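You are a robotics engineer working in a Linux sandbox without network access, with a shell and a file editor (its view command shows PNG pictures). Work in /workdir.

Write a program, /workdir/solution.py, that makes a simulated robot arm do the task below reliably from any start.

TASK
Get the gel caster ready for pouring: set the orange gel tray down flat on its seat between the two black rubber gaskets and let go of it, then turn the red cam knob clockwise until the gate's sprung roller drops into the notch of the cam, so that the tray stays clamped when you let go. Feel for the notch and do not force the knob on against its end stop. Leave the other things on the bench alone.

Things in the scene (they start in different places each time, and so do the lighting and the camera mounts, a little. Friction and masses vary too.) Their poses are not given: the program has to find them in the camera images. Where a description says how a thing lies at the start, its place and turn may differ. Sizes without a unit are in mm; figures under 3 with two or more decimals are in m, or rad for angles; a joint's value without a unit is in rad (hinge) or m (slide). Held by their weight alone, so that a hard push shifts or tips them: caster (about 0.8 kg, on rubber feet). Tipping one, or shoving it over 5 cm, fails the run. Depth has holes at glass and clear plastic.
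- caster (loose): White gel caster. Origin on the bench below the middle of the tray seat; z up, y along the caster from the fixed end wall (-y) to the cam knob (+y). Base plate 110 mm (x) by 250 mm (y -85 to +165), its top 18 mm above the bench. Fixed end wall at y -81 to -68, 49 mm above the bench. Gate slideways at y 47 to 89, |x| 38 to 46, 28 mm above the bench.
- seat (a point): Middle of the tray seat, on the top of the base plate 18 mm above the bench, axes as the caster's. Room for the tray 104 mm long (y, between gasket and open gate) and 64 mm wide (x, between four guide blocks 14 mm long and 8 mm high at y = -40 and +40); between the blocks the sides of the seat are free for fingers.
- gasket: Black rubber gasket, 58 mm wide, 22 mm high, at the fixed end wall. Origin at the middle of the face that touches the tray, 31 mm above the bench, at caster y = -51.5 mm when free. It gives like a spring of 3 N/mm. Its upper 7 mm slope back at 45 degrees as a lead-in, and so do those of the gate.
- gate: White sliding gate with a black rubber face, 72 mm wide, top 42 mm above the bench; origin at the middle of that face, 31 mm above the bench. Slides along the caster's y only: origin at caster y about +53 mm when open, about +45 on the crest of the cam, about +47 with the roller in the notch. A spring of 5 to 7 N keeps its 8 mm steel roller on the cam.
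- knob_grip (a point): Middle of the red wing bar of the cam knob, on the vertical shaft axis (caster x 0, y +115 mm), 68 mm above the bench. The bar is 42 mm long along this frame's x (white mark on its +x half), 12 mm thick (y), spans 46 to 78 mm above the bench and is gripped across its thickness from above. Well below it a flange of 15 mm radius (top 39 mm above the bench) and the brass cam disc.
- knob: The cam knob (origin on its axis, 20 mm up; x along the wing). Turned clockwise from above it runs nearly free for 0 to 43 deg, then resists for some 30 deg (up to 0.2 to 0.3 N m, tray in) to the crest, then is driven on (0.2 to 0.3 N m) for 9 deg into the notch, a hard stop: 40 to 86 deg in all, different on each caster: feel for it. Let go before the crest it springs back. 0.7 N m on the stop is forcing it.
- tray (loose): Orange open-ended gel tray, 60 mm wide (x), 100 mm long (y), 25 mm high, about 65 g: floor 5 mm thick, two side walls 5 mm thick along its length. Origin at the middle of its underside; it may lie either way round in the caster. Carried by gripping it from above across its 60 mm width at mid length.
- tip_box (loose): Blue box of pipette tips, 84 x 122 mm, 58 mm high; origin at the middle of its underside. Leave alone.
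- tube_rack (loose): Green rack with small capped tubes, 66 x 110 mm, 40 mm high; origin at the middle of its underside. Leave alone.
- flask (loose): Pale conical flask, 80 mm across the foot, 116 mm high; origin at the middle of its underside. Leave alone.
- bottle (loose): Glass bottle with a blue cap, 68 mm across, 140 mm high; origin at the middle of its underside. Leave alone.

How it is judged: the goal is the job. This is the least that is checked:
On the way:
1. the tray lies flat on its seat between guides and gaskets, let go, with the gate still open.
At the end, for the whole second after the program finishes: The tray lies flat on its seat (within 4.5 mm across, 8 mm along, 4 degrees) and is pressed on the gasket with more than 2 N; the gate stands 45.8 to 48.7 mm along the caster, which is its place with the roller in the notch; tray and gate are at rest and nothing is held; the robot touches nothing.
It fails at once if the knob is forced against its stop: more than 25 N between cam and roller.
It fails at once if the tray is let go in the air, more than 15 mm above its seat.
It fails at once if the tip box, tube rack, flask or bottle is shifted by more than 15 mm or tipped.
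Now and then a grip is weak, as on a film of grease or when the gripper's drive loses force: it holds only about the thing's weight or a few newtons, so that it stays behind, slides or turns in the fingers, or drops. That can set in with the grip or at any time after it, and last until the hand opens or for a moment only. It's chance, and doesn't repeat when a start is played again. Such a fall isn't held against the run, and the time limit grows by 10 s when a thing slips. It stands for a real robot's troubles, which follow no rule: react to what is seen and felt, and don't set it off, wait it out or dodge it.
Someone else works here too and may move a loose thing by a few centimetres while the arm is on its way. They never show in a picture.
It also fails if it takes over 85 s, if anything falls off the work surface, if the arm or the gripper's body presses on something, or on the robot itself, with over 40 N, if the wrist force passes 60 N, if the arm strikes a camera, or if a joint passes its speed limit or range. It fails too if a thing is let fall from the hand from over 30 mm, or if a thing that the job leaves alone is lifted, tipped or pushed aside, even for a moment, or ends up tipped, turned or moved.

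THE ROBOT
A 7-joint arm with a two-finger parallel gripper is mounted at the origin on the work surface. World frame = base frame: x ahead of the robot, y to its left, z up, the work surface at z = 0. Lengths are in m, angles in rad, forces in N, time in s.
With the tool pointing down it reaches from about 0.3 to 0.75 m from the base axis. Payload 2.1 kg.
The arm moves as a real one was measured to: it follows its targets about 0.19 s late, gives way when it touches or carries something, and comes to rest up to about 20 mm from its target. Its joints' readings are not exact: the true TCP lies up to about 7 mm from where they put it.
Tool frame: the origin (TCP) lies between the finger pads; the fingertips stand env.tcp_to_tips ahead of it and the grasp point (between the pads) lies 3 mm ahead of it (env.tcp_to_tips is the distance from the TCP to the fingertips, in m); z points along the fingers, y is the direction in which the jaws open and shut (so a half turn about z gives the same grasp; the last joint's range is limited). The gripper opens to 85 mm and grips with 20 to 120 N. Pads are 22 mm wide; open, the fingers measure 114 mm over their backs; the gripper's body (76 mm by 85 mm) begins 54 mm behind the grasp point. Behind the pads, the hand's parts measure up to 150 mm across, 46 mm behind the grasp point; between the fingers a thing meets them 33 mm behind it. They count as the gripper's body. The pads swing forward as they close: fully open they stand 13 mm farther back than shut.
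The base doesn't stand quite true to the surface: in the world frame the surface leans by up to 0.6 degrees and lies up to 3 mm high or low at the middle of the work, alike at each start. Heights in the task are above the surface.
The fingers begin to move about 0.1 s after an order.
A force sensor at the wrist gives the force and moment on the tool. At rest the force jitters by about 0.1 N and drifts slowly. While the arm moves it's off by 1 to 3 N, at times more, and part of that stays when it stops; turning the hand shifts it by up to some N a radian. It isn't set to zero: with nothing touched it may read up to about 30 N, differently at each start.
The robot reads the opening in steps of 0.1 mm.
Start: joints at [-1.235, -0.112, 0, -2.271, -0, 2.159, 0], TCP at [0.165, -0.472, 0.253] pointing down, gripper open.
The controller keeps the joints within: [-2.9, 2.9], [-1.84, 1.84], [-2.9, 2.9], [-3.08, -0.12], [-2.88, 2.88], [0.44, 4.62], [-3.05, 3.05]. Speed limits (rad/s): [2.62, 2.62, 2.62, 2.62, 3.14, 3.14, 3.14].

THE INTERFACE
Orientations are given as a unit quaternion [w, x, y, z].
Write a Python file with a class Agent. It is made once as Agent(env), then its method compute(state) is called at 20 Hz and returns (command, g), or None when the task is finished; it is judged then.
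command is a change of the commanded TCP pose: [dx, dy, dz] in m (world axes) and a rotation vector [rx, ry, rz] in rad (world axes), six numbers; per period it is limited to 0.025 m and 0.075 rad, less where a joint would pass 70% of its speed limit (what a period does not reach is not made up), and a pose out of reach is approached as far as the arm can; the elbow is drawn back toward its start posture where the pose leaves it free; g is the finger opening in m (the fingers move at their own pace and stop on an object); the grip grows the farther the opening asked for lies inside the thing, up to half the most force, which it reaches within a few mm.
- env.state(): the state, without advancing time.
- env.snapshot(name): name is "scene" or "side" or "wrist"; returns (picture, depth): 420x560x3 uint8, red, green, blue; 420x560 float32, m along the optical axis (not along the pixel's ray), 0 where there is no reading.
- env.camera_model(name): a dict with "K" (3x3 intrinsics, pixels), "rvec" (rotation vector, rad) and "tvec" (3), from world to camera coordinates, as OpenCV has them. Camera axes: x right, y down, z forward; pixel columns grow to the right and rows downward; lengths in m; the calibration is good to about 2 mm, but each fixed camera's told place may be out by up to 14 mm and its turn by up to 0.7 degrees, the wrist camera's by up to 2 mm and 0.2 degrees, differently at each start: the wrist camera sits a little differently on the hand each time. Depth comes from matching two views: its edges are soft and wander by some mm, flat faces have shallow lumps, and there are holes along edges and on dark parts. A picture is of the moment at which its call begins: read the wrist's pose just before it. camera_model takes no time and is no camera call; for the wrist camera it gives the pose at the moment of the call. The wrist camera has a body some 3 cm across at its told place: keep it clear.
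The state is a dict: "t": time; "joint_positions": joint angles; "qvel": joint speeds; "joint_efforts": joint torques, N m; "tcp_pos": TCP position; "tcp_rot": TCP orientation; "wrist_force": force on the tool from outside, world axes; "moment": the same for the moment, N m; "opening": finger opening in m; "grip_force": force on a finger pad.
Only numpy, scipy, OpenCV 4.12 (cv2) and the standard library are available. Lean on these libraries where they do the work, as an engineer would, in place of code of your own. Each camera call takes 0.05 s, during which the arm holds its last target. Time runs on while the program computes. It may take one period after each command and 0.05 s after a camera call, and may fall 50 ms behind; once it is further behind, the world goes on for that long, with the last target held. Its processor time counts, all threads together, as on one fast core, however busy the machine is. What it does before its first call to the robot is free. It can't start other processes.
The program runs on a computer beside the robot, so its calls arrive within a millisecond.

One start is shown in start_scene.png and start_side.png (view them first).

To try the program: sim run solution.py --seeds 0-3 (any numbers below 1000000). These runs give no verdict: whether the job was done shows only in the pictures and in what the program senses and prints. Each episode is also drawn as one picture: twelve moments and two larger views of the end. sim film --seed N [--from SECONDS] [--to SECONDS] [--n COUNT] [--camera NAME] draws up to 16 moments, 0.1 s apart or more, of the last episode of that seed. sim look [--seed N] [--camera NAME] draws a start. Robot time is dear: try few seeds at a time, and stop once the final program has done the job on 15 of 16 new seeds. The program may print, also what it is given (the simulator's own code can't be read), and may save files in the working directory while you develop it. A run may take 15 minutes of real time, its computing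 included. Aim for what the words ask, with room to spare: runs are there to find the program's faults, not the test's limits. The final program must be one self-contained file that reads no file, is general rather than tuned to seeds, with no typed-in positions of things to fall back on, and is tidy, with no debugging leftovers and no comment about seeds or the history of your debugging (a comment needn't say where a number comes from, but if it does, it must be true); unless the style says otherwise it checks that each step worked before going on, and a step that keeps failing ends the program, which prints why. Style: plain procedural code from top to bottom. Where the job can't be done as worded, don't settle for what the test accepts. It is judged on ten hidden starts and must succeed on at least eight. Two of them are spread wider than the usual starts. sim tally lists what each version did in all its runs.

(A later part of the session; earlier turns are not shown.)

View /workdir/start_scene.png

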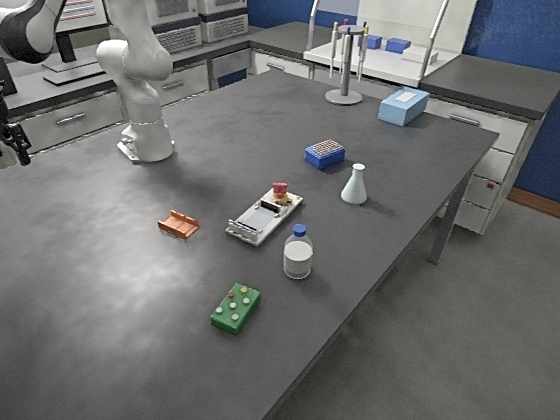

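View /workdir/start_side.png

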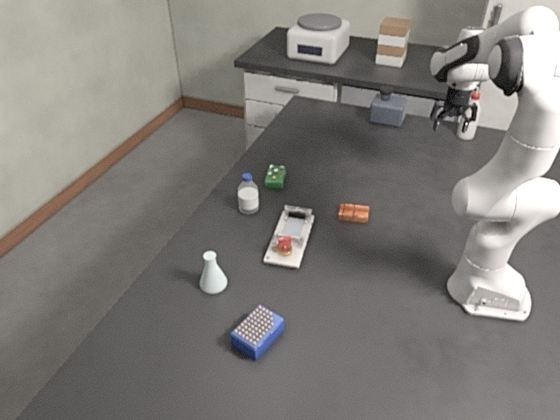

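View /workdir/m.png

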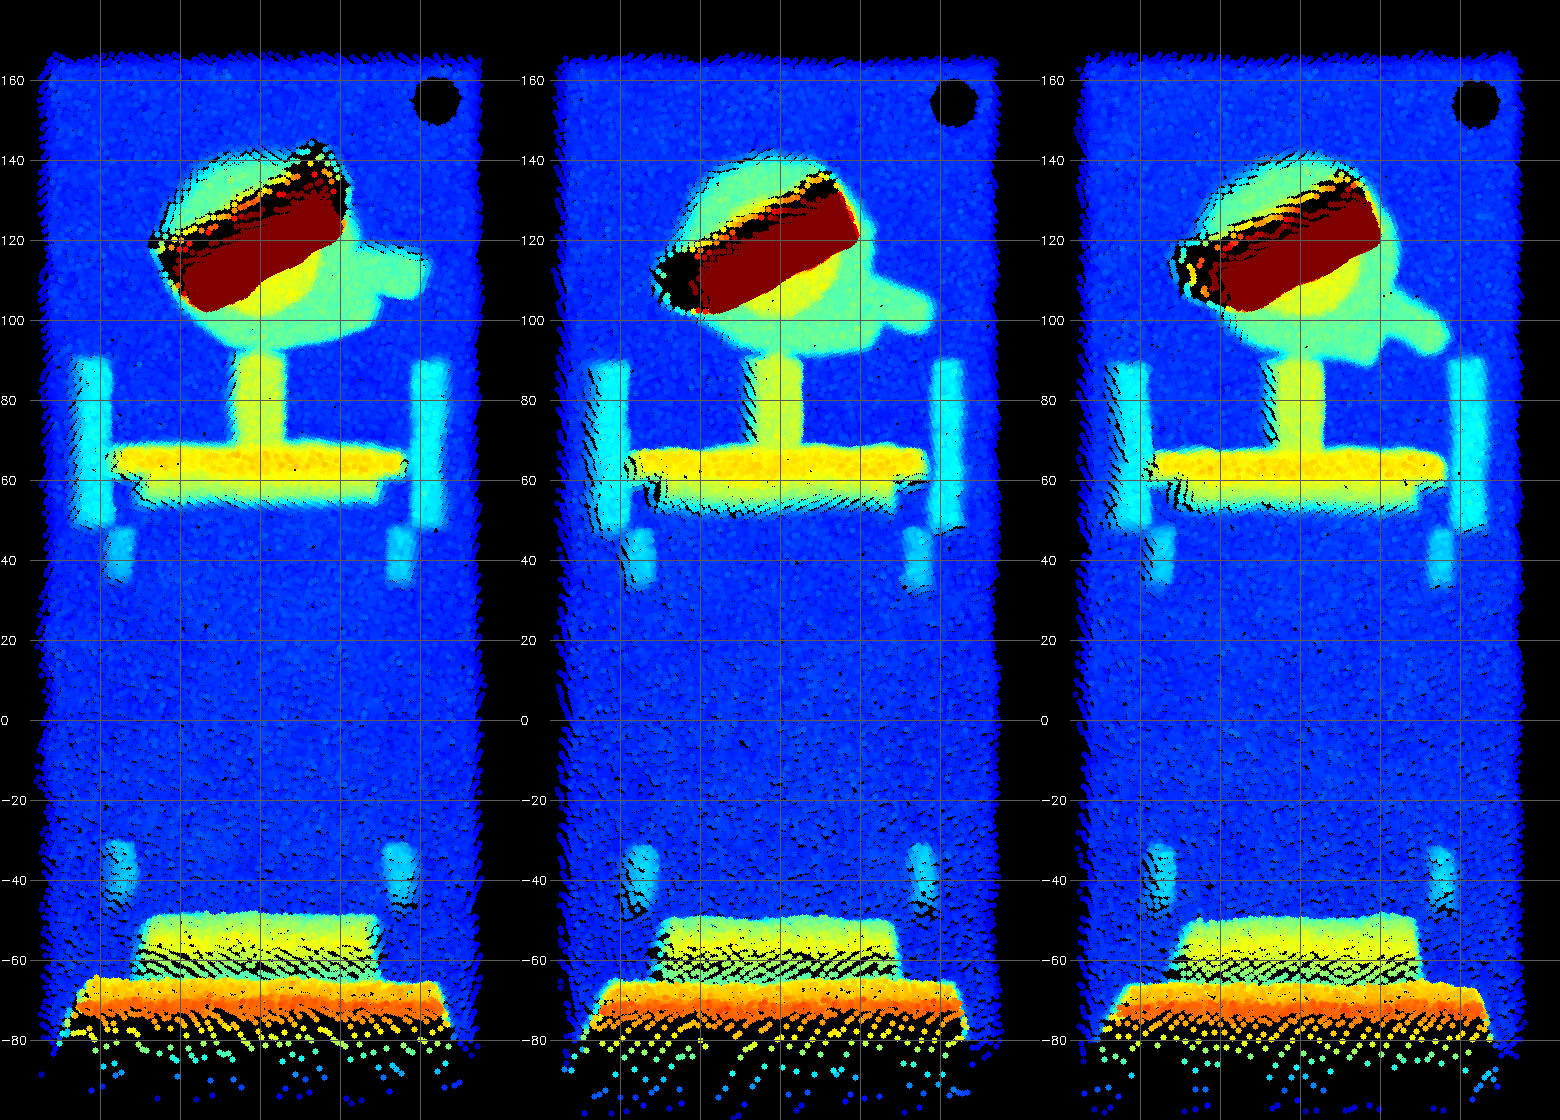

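```bash
cd /workdir; cat > probe2.py <<'E'
import numpy as np, pickle
from scipy.spatial.transform import Rotation as R
np.set_printoptions(precision=1,suppress=True,linewidth=200)
def down(y): return R.from_euler('z',y)*R.from_euler('x',np.pi)
DH=[(0,.333,0),(0,0,-1),(0,.316,1),(.0825,0,1),(-.0825,.384,-1),(0,0,1),(.088,0,1)]
def jac(q,p):
    T=np.eye(4);Z=[];O=[]
    for (a,d,al),t in zip(DH,q):
        al*=np.pi/2;ca,sa,c,s=np.cos(al),np.sin(al),np.cos(t),np.sin(t)
        T=T@np.array([[c,-s,0,a],[s*ca,c*ca,-sa,-d*sa],[s*sa,c*sa,ca,d*ca],[0,0,0,1]]);Z.append(T[:3,2]);O.append(T[:3,3])
    Z=np.array(Z);return np.vstack([np.cross(Z,p-np.array(O)).T,Z.T])
class Agent:
    def __init__(s, env):
        s.env=env; s.log=[]; s.gen=s.run()
        st=env.state(); s.p=st['tcp_pos'].copy(); s.r=R.from_quat(st['tcp_rot'],scalar_first=True)
        s.cp,s.cr=s.p.copy(),s.r; s.I=np.zeros(6);s.k=0
    def step(s,p,r,v,a):
        st=s.st;kp,ki,kd,dith=s.g;s.k+=1
        s.e=e=np.r_[p-st['tcp_pos'],(r*R.from_quat(st['tcp_rot'],scalar_first=True).inv()).as_rotvec()]
        J=jac(st['joint_positions'],st['tcp_pos']);ev=v-J@st['qvel']
        lim=np.array([.003]*3+[.012]*3)
        s.I+=ki*.05*np.clip(e,-lim,lim)
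        o=s.I+kp*e+kd*ev+.19*v+.015*a
        o=o+dith*np.array([.004,.003,.004,.01,.01,.012])*np.array([(-1)**s.k,(-1)**(s.k//2),(-1)**(s.k//2+s.k)]*2)
        cp=p+o[:3];cr=R.from_rotvec(o[3:])*r
        d=cp-s.cp;w=(cr*s.cr.inv()).as_rotvec()
        d*=min(1,.024/(np.linalg.norm(d)+1e-9));w*=min(1,.07/(np.linalg.norm(w)+1e-9))
        s.cp=s.cp+d;s.cr=R.from_rotvec(w)*s.cr;s.p,s.r=p,r
        s.log.append((st,s.cp,s.cr.as_quat(),e))
        yield np.r_[d,w],.085
    def move(s,p,y,T,hold=1.):
        p0=s.p.copy();r0=s.r;D=np.r_[np.array(p)-p0,(down(y)*r0.inv()).as_rotvec()];n=int(T*20);E=[]
        for i in range(1,n+1+int(hold*20)):
            u=min(1,i/n);a=u**3*(10-15*u+6*u*u);v=30*u*u*(1-u)**2/T;ac=60*u*(1-u)*(1-2*u)/T/T
            yield from s.step(p0+a*D[:3],R.from_rotvec(a*D[3:])*r0,v*D,ac*D);E.append(s.e*1e3)
        E=np.array(E);print(' max',abs(E[:n]).max(0),'end',E[n],'+.5',E[n+10],'last',abs(E[-6:]).max(0))
    def run(s):
        s.g=(.5,3,0,0)
        yield from s.move([.5,-.1,.27],-1.57,2.5)
        for g in [(.5,4,0,0),(1.5,8,.1,0),(3,15,.25,0),(4,30,.4,0),(1.5,8,.1,1),(3,15,.25,1)]:
            s.g=g;print(g)
            yield from s.move([.53,.05,.24],-1.2,1.5,1.2)
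            yield from s.move([.528,.048,.24],-1.21,.4,1.2)
            yield from s.move([.528,.048,.20],-1.21,2.,.6)
            yield from s.move([.5,-.1,.27],-1.57,1.5,1.2)
        pickle.dump(s.log,open('data/p2.pkl','wb'))
    def compute(s,st):
        s.st=st
        return next(s.gen,None)
E
sim run probe2.py --seeds 3
```

```text
seed 3: ran (62.4 s)
  peaks (forces smoothed over 0.04 s; joint_speed as a share of its limit): {'wrist_N': 9.27, 'joint_speed': 0.52}
  printed:
     max [ 8.1 13.8  5.2 21.4 16.2 13.8] end [-4.9 -2.4  1.2 -8.5 -1.8  3.8] +.5 [-4.6 -1.8 -0.1 -3.8 -1.4 -1.5] last [4.1 0.8 0.9 2.9 1.3 0.3]
    (0.5, 4, 0, 0)
     max [ 8.8  5.   5.8  8.8 16.4 26.5] end [ 0.8 -1.5 -0.2 -0.9  4.6 -3.8] +.5 [ 0.1 -2.1  0.5 -1.2  3.7 -9.1] last [1.3 1.5 0.4 1.6 4.6 7. ]
     max [ 2.7  1.9  0.7  1.6  4.4 10.9] end [-2.4  2.3  0.8 -1.2 -0.1 -2.7] +.5 [-1.7 -1.1  0.9 -1.  -1.5  1.1] last [1.7 1.5 0.7 0.3 1.6 1.5]
     max [ 5.4  1.1  4.9  2.4 14.8  3.2] end [ 0.2 -0.2  0.2  0.  -0.3 -1.6] +.5 [ 0.1  0.   0.1  0.4  0.  -1.4] last [0.1 0.3 0.1 0.4 0.  1.5]
     max [11.2  6.7  9.6  4.  15.3 13.8] end [ 1.8  0.3 -1.1 -0.9  3.5  6.5] +.5 [ 1.2 -0.8 -0.6  0.4  0.4  3.2] last [0.5 0.4 0.2 2.2 0.9 4.8]
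    (1.5, 8, 0.1, 0)
     max [ 3.3  5.1  2.7  6.3 13.8 13.3] end [ -2.4  -4.    2.   -1.6   1.1 -12.5] +.5 [-1.6 -1.1 -0.7 -1.1  0.5 -4.5] last [0.5 0.2 0.9 0.7 1.7 0.2]
     max [0.8 1.7 0.3 0.5 3.6 5.7] end [ 1.1  1.7  0.2 -0.1 -3.5  5.6] +.5 [ 1.   2.  -0.7 -0.3 -1.9  6.1] last [0.7 2.  0.9 0.6 0.4 6.2]
     max [0.7 1.6 0.8 0.9 1.4 3.3] end [-0.2  0.1 -0.  -0.   0.7  0. ] +.5 [-0.2  0.1  0.   0.1  0.7  0.1] last [0.2 0.1 0.1 0.1 0.8 0.3]
     max [ 6.7  5.3  6.5  3.4 11.5 16. ] end [ 2.9  3.5 -1.   1.1 -4.8 12. ] +.5 [ 0.8  1.5  0.3  3.3 -2.   4.4] last [0.2 0.7 0.2 0.9 0.4 1.3]
    (3, 15, 0.25, 0)
     max [18.7 48.  18.   4.6 52.5 60.2] end [  0.2 -48.2  10.7   6.1  17.6 -40.8] +.5 [ -6.  -29.4 -23.9 -11.5  28.8  -0.2] last [11.4 50.5 25.7 16.6 32.6 53.1]
     max [18.9 61.9 30.2 22.4 41.8 30.6] end [-16.6  54.1  -0.2  -9.4  48.   15.8] +.5 [  8.5  18.2  22.8  14.4 -26.6  51.6] last [17.4 48.6 26.2 33.9 48.8 30.1]
     max [22.2 59.8 29.3 37.1 49.7 58.7] end [-8.4 54.   4.1 16.6 18.7 33.8] +.5 [ 12.4  18.1  21.9  16.8 -46.8  17.1] last [17.2 43.2 22.4 28.6 46.8 28.9]
     max [26.6 58.1 39.8 24.8 59.7 67.7] end [ -7.3 -12.5 -19.1 -17.7 -45.6  -4.4] +.5 [  7.4  45.  -15.1  -7.4   8.8 -21.1] last [10.2 58.2 22.3 15.7 43.7 62.6]
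    (4, 30, 0.4, 0)
     max [16.1 88.9 35.4 34.6 47.2 66. ] end [ 16.3 -41.6   1.   38.  -15.7  -7.4] +.5 [ -6.9 -29.6 -20.4  13.3 -29.3 -30.5] last [17.5 42.6 25.1 41.8 46.7 32.7]
     max [20.1 47.2 28.9 37.  54.3  9.1] end [-21.4  49.3  -9.2   0.4  59.1   7.7] +.5 [  5.5  22.4  24.2  44.9 -21.3  55.9] last [19.2 44.1 22.2 27.3 65.5  3.7]
     max [23.1 59.1 32.3 42.4 56.5 66.9] end [-15.8  50.8  -4.8   0.4  -6.7  -9.3] +.5 [-1.8 15.6 20.2  1.2 17.8 -1.9] last [23.  53.3 22.  19.5 57.6 24.7]
     max [24.  73.5 44.6 42.5 42.4 60.3] end [-25.3  -6.6 -21.5 -18.2  31.4  -0.2] +.5 [  1.6  54.4 -11.5  -7.9  43.6 -16.2] last [ 8.9 55.9 29.9 13.3 46.4 67.1]
    (1.5, 8, 0.1, 1)
     max [ 9.1 55.3 33.6 12.2 45.1 60.9] end [ 0.2  2.2  2.5  3.9 -7.4 10.3] +.5 [  4.  -15.8   5.6   2.5 -12.9   0.7] last [ 4.2 33.7  3.1  0.7  6.2 22. ]
     max [ 4.7 39.2  2.5  1.6  5.9 20.8] end [-0.9 10.2  1.9  1.  -3.  14.9] +.5 [ 1.5 -8.5  0.4  1.7 -0.4  7.1] last [ 4.5 34.2  1.3  0.4  3.  20.2]
     max [ 5.2 37.3  4.3  1.9  6.5 21.8] end [-1.9 18.1  2.9  0.9  1.8 17.8] +.5 [-1.8  7.3  0.8  2.  -0.6 12.7] last [ 3.3 33.8  1.3  2.9  5.1 24.3]
     max [ 7.9 43.1 10.4  6.5 19.  24.8] end [  4.5   4.6   1.2  -0.  -10.7  13.5] +.5 [ 3.4 11.5 -1.8  0.2 -1.2 21.6] last [ 7.9 27.2  1.3  3.6  1.5 20.2]
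    (3, 15, 0.25, 1)
     max [13.1 69.1 23.9 13.3 47.6 67.5] end [ -0.7 -21.8  32.    8.7   2.7 -25.3] +.5 [ 18.6 -56.2 -10.4   4.2 -28.3 -33.1] last [ 9.6 56.8 29.   9.8 47.3 39.2]
     max [22.9 53.3 27.9 20.8 45.4 39.8] end [-10.9  20.8 -17.2 -12.7   9.  -30.4] +.5 [ 0.5 43.5  9.6 -5.6 -9.4 43.9] last [14.7 55.3 28.1 10.2 34.  31.1]
     max [21.7 61.5 29.1 23.9 50.2 64.4] end [ -8.1  39.3  -9.1   0.2 -11.3  26.1] +.5 [-4.3 23.4 21.4  3.7 28.6 39.8] last [19.  58.8 27.7  5.5 39.6 58.2]
     max [21.1 70.  40.2 29.  47.1 48.6] end [-14.7 -25.1 -24.1  -0.2  23.9 -49.3] +.5 [  3.5  22.3 -19.  -11.  -21.5  -6. ] last [ 6.6 54.  27.3 16.8 52.1 56.2]
seed 3 drawn, picture: /workdir/pics/film_6_3.png
1 run
```

```bash
cd /workdir; cat > a5.py <<'E'
import pickle,numpy as np
from scipy.spatial.transform import Rotation as R
np.set_printoptions(precision=3,suppress=True,linewidth=200)
exec(open('probe2.py').read().split('class Agent')[0]);np.set_printoptions(precision=3)
log=pickle.load(open('data/p2.pkl','rb'))
r0=down(-1.4)
X=np.array([np.r_[l[0]['tcp_pos'],(R.from_quat(l[0]['tcp_rot'],scalar_first=True)*r0.inv()).as_rotvec()] for l in log])
V=np.array([jac(l[0]['joint_positions'],l[0]['tcp_pos'])@l[0]['qvel'] for l in log])
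U=np.array([np.r_[l[1],(R.from_quat(l[2])*r0.inv()).as_rotvec()] for l in log])
print(np.unique(np.round(np.diff([l[0]['t'] for l in log]),3),return_counts=True))
print(np.c_[U[500:530,1],X[500:530,1],V[500:530,1]])
from scipy.optimize import least_squares
w=np.linspace(.3,60,600);s=1j*w
for ax in range(6):
    k=np.arange(450,840)
    A=np.c_[np.array([U[k-j,ax]-X[k,ax] for j in range(4)]).T,V[k,ax],np.sign(V[k,ax]),np.ones(len(k))];b=(V[k+1,ax]-V[k,ax])/.05
    c=np.linalg.lstsq(A,b,rcond=None)[0];print(ax,c,np.std(A@c-b)/np.std(b))
    N=sum(c[j]*np.exp(-s*.05*j) for j in range(4));G=N/(s*(np.exp(s*.05)-1)/.05-c[4]*s+c[:4].sum())
    print('   ',[(g,round(abs(1+G*(g[0]+g[1]*.05/(1-np.exp(-s*.05))+g[2]*s)).min(),2)) for g in [(.5,4,0),(.5,4,.1),(1,5,.05),(1,6,.1),(1,6,.15),(1.5,8,.1),(.6,5,.12),(3,15,.25)]])
E
python3 a5.py | sed 's/np.float64//g'
```

```text
(array([0.05]), array([1221]))
[[ 0.045  0.043 -0.514]
 [ 0.069  0.019 -0.44 ]
 [ 0.092  0.002 -0.197]
 [ 0.11  -0.     0.08 ]
 [ 0.11   0.009  0.309]
 [ 0.093  0.029  0.486]
 [ 0.071  0.056  0.566]
 [ 0.047  0.083  0.512]
 [ 0.024  0.103  0.316]
 [ 0.005  0.112  0.008]
 [-0.005  0.106 -0.241]
 [ 0.003  0.089 -0.422]
 [ 0.023  0.065 -0.527]
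 [ 0.046  0.039 -0.539]
 [ 0.069  0.014 -0.444]
 [ 0.091 -0.002 -0.21 ]
 [ 0.108 -0.006  0.064]
 [ 0.109  0.004  0.336]
 [ 0.09   0.025  0.509]
 [ 0.068  0.052  0.559]
 [ 0.044  0.078  0.472]
 [ 0.021  0.096  0.249]
 [-0.001  0.103 -0.   ]
 [-0.009  0.097 -0.246]
 [ 0.006  0.079 -0.441]
 [ 0.028  0.055 -0.524]
 [ 0.052  0.03  -0.476]
 [ 0.075  0.01  -0.328]
 [ 0.095 -0.001 -0.087]
 [ 0.107  0.001  0.15 ]]
0 [-49.334 183.551 -68.496 -46.756  -6.382  -0.007   0.261] 0.47998864535024377
    [((0.5, 4, 0), (0.38)), ((0.5, 4, 0.1), (0.06)), ((1, 5, 0.05), (0.33)), ((1, 6, 0.1), (0.02)), ((1, 6, 0.15), (0.43)), ((1.5, 8, 0.1), (0.11)), ((0.6, 5, 0.12), (0.12)), ((3, 15, 0.25), (1.57))]
1 [ 10.406   1.207  78.917 -37.103  -6.965  -0.117  -0.402] 0.19057717250076947
    [((0.5, 4, 0), (0.11)), ((0.5, 4, 0.1), (0.48)), ((1, 5, 0.05), (0.15)), ((1, 6, 0.1), (0.28)), ((1, 6, 0.15), (0.18)), ((1.5, 8, 0.1), (0.03)), ((0.6, 5, 0.12), (0.38)), ((3, 15, 0.25), (0.14))]
2 [  7.328  11.894  77.047 -82.833  -3.592   0.078   0.093] 0.21030379309705613
    [((0.5, 4, 0), (0.19)), ((0.5, 4, 0.1), (0.48)), ((1, 5, 0.05), (0.41)), ((1, 6, 0.1), (0.41)), ((1, 6, 0.15), (0.19)), ((1.5, 8, 0.1), (0.24)), ((0.6, 5, 0.12), (0.38)), ((3, 15, 0.25), (0.23))]
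3 [ -1.594  44.087  37.219 -74.2    -6.506   0.335   0.366] 0.3872911227285656
    [((0.5, 4, 0), (0.6)), ((0.5, 4, 0.1), (0.43)), ((1, 5, 0.05), (0.56)), ((1, 6, 0.1), (0.39)), ((1, 6, 0.15), (0.13)), ((1.5, 8, 0.1), (0.29)), ((0.6, 5, 0.12), (0.32)), ((3, 15, 0.25), (0.56))]
4 [ 14.879  48.819   1.415 -54.812  -3.233  -0.311   0.3  ] 0.2761846805440465
    [((0.5, 4, 0), (0.29)), ((0.5, 4, 0.1), (0.5)), ((1, 5, 0.05), (0.52)), ((1, 6, 0.1), (0.43)), ((1, 6, 0.15), (0.23)), ((1.5, 8, 0.1), (0.31)), ((0.6, 5, 0.12), (0.4)), ((3, 15, 0.25), (0.45))]
5 [-10.191  73.716   0.396 -39.879  -7.08   -0.281   0.777] 0.35514230606955055
    [((0.5, 4, 0), (0.49)), ((0.5, 4, 0.1), (0.47)), ((1, 5, 0.05), (0.55)), ((1, 6, 0.1), (0.42)), ((1, 6, 0.15), (0.18)), ((1.5, 8, 0.1), (0.32)), ((0.6, 5, 0.12), (0.36)), ((3, 15, 0.25), (0.52))]
```

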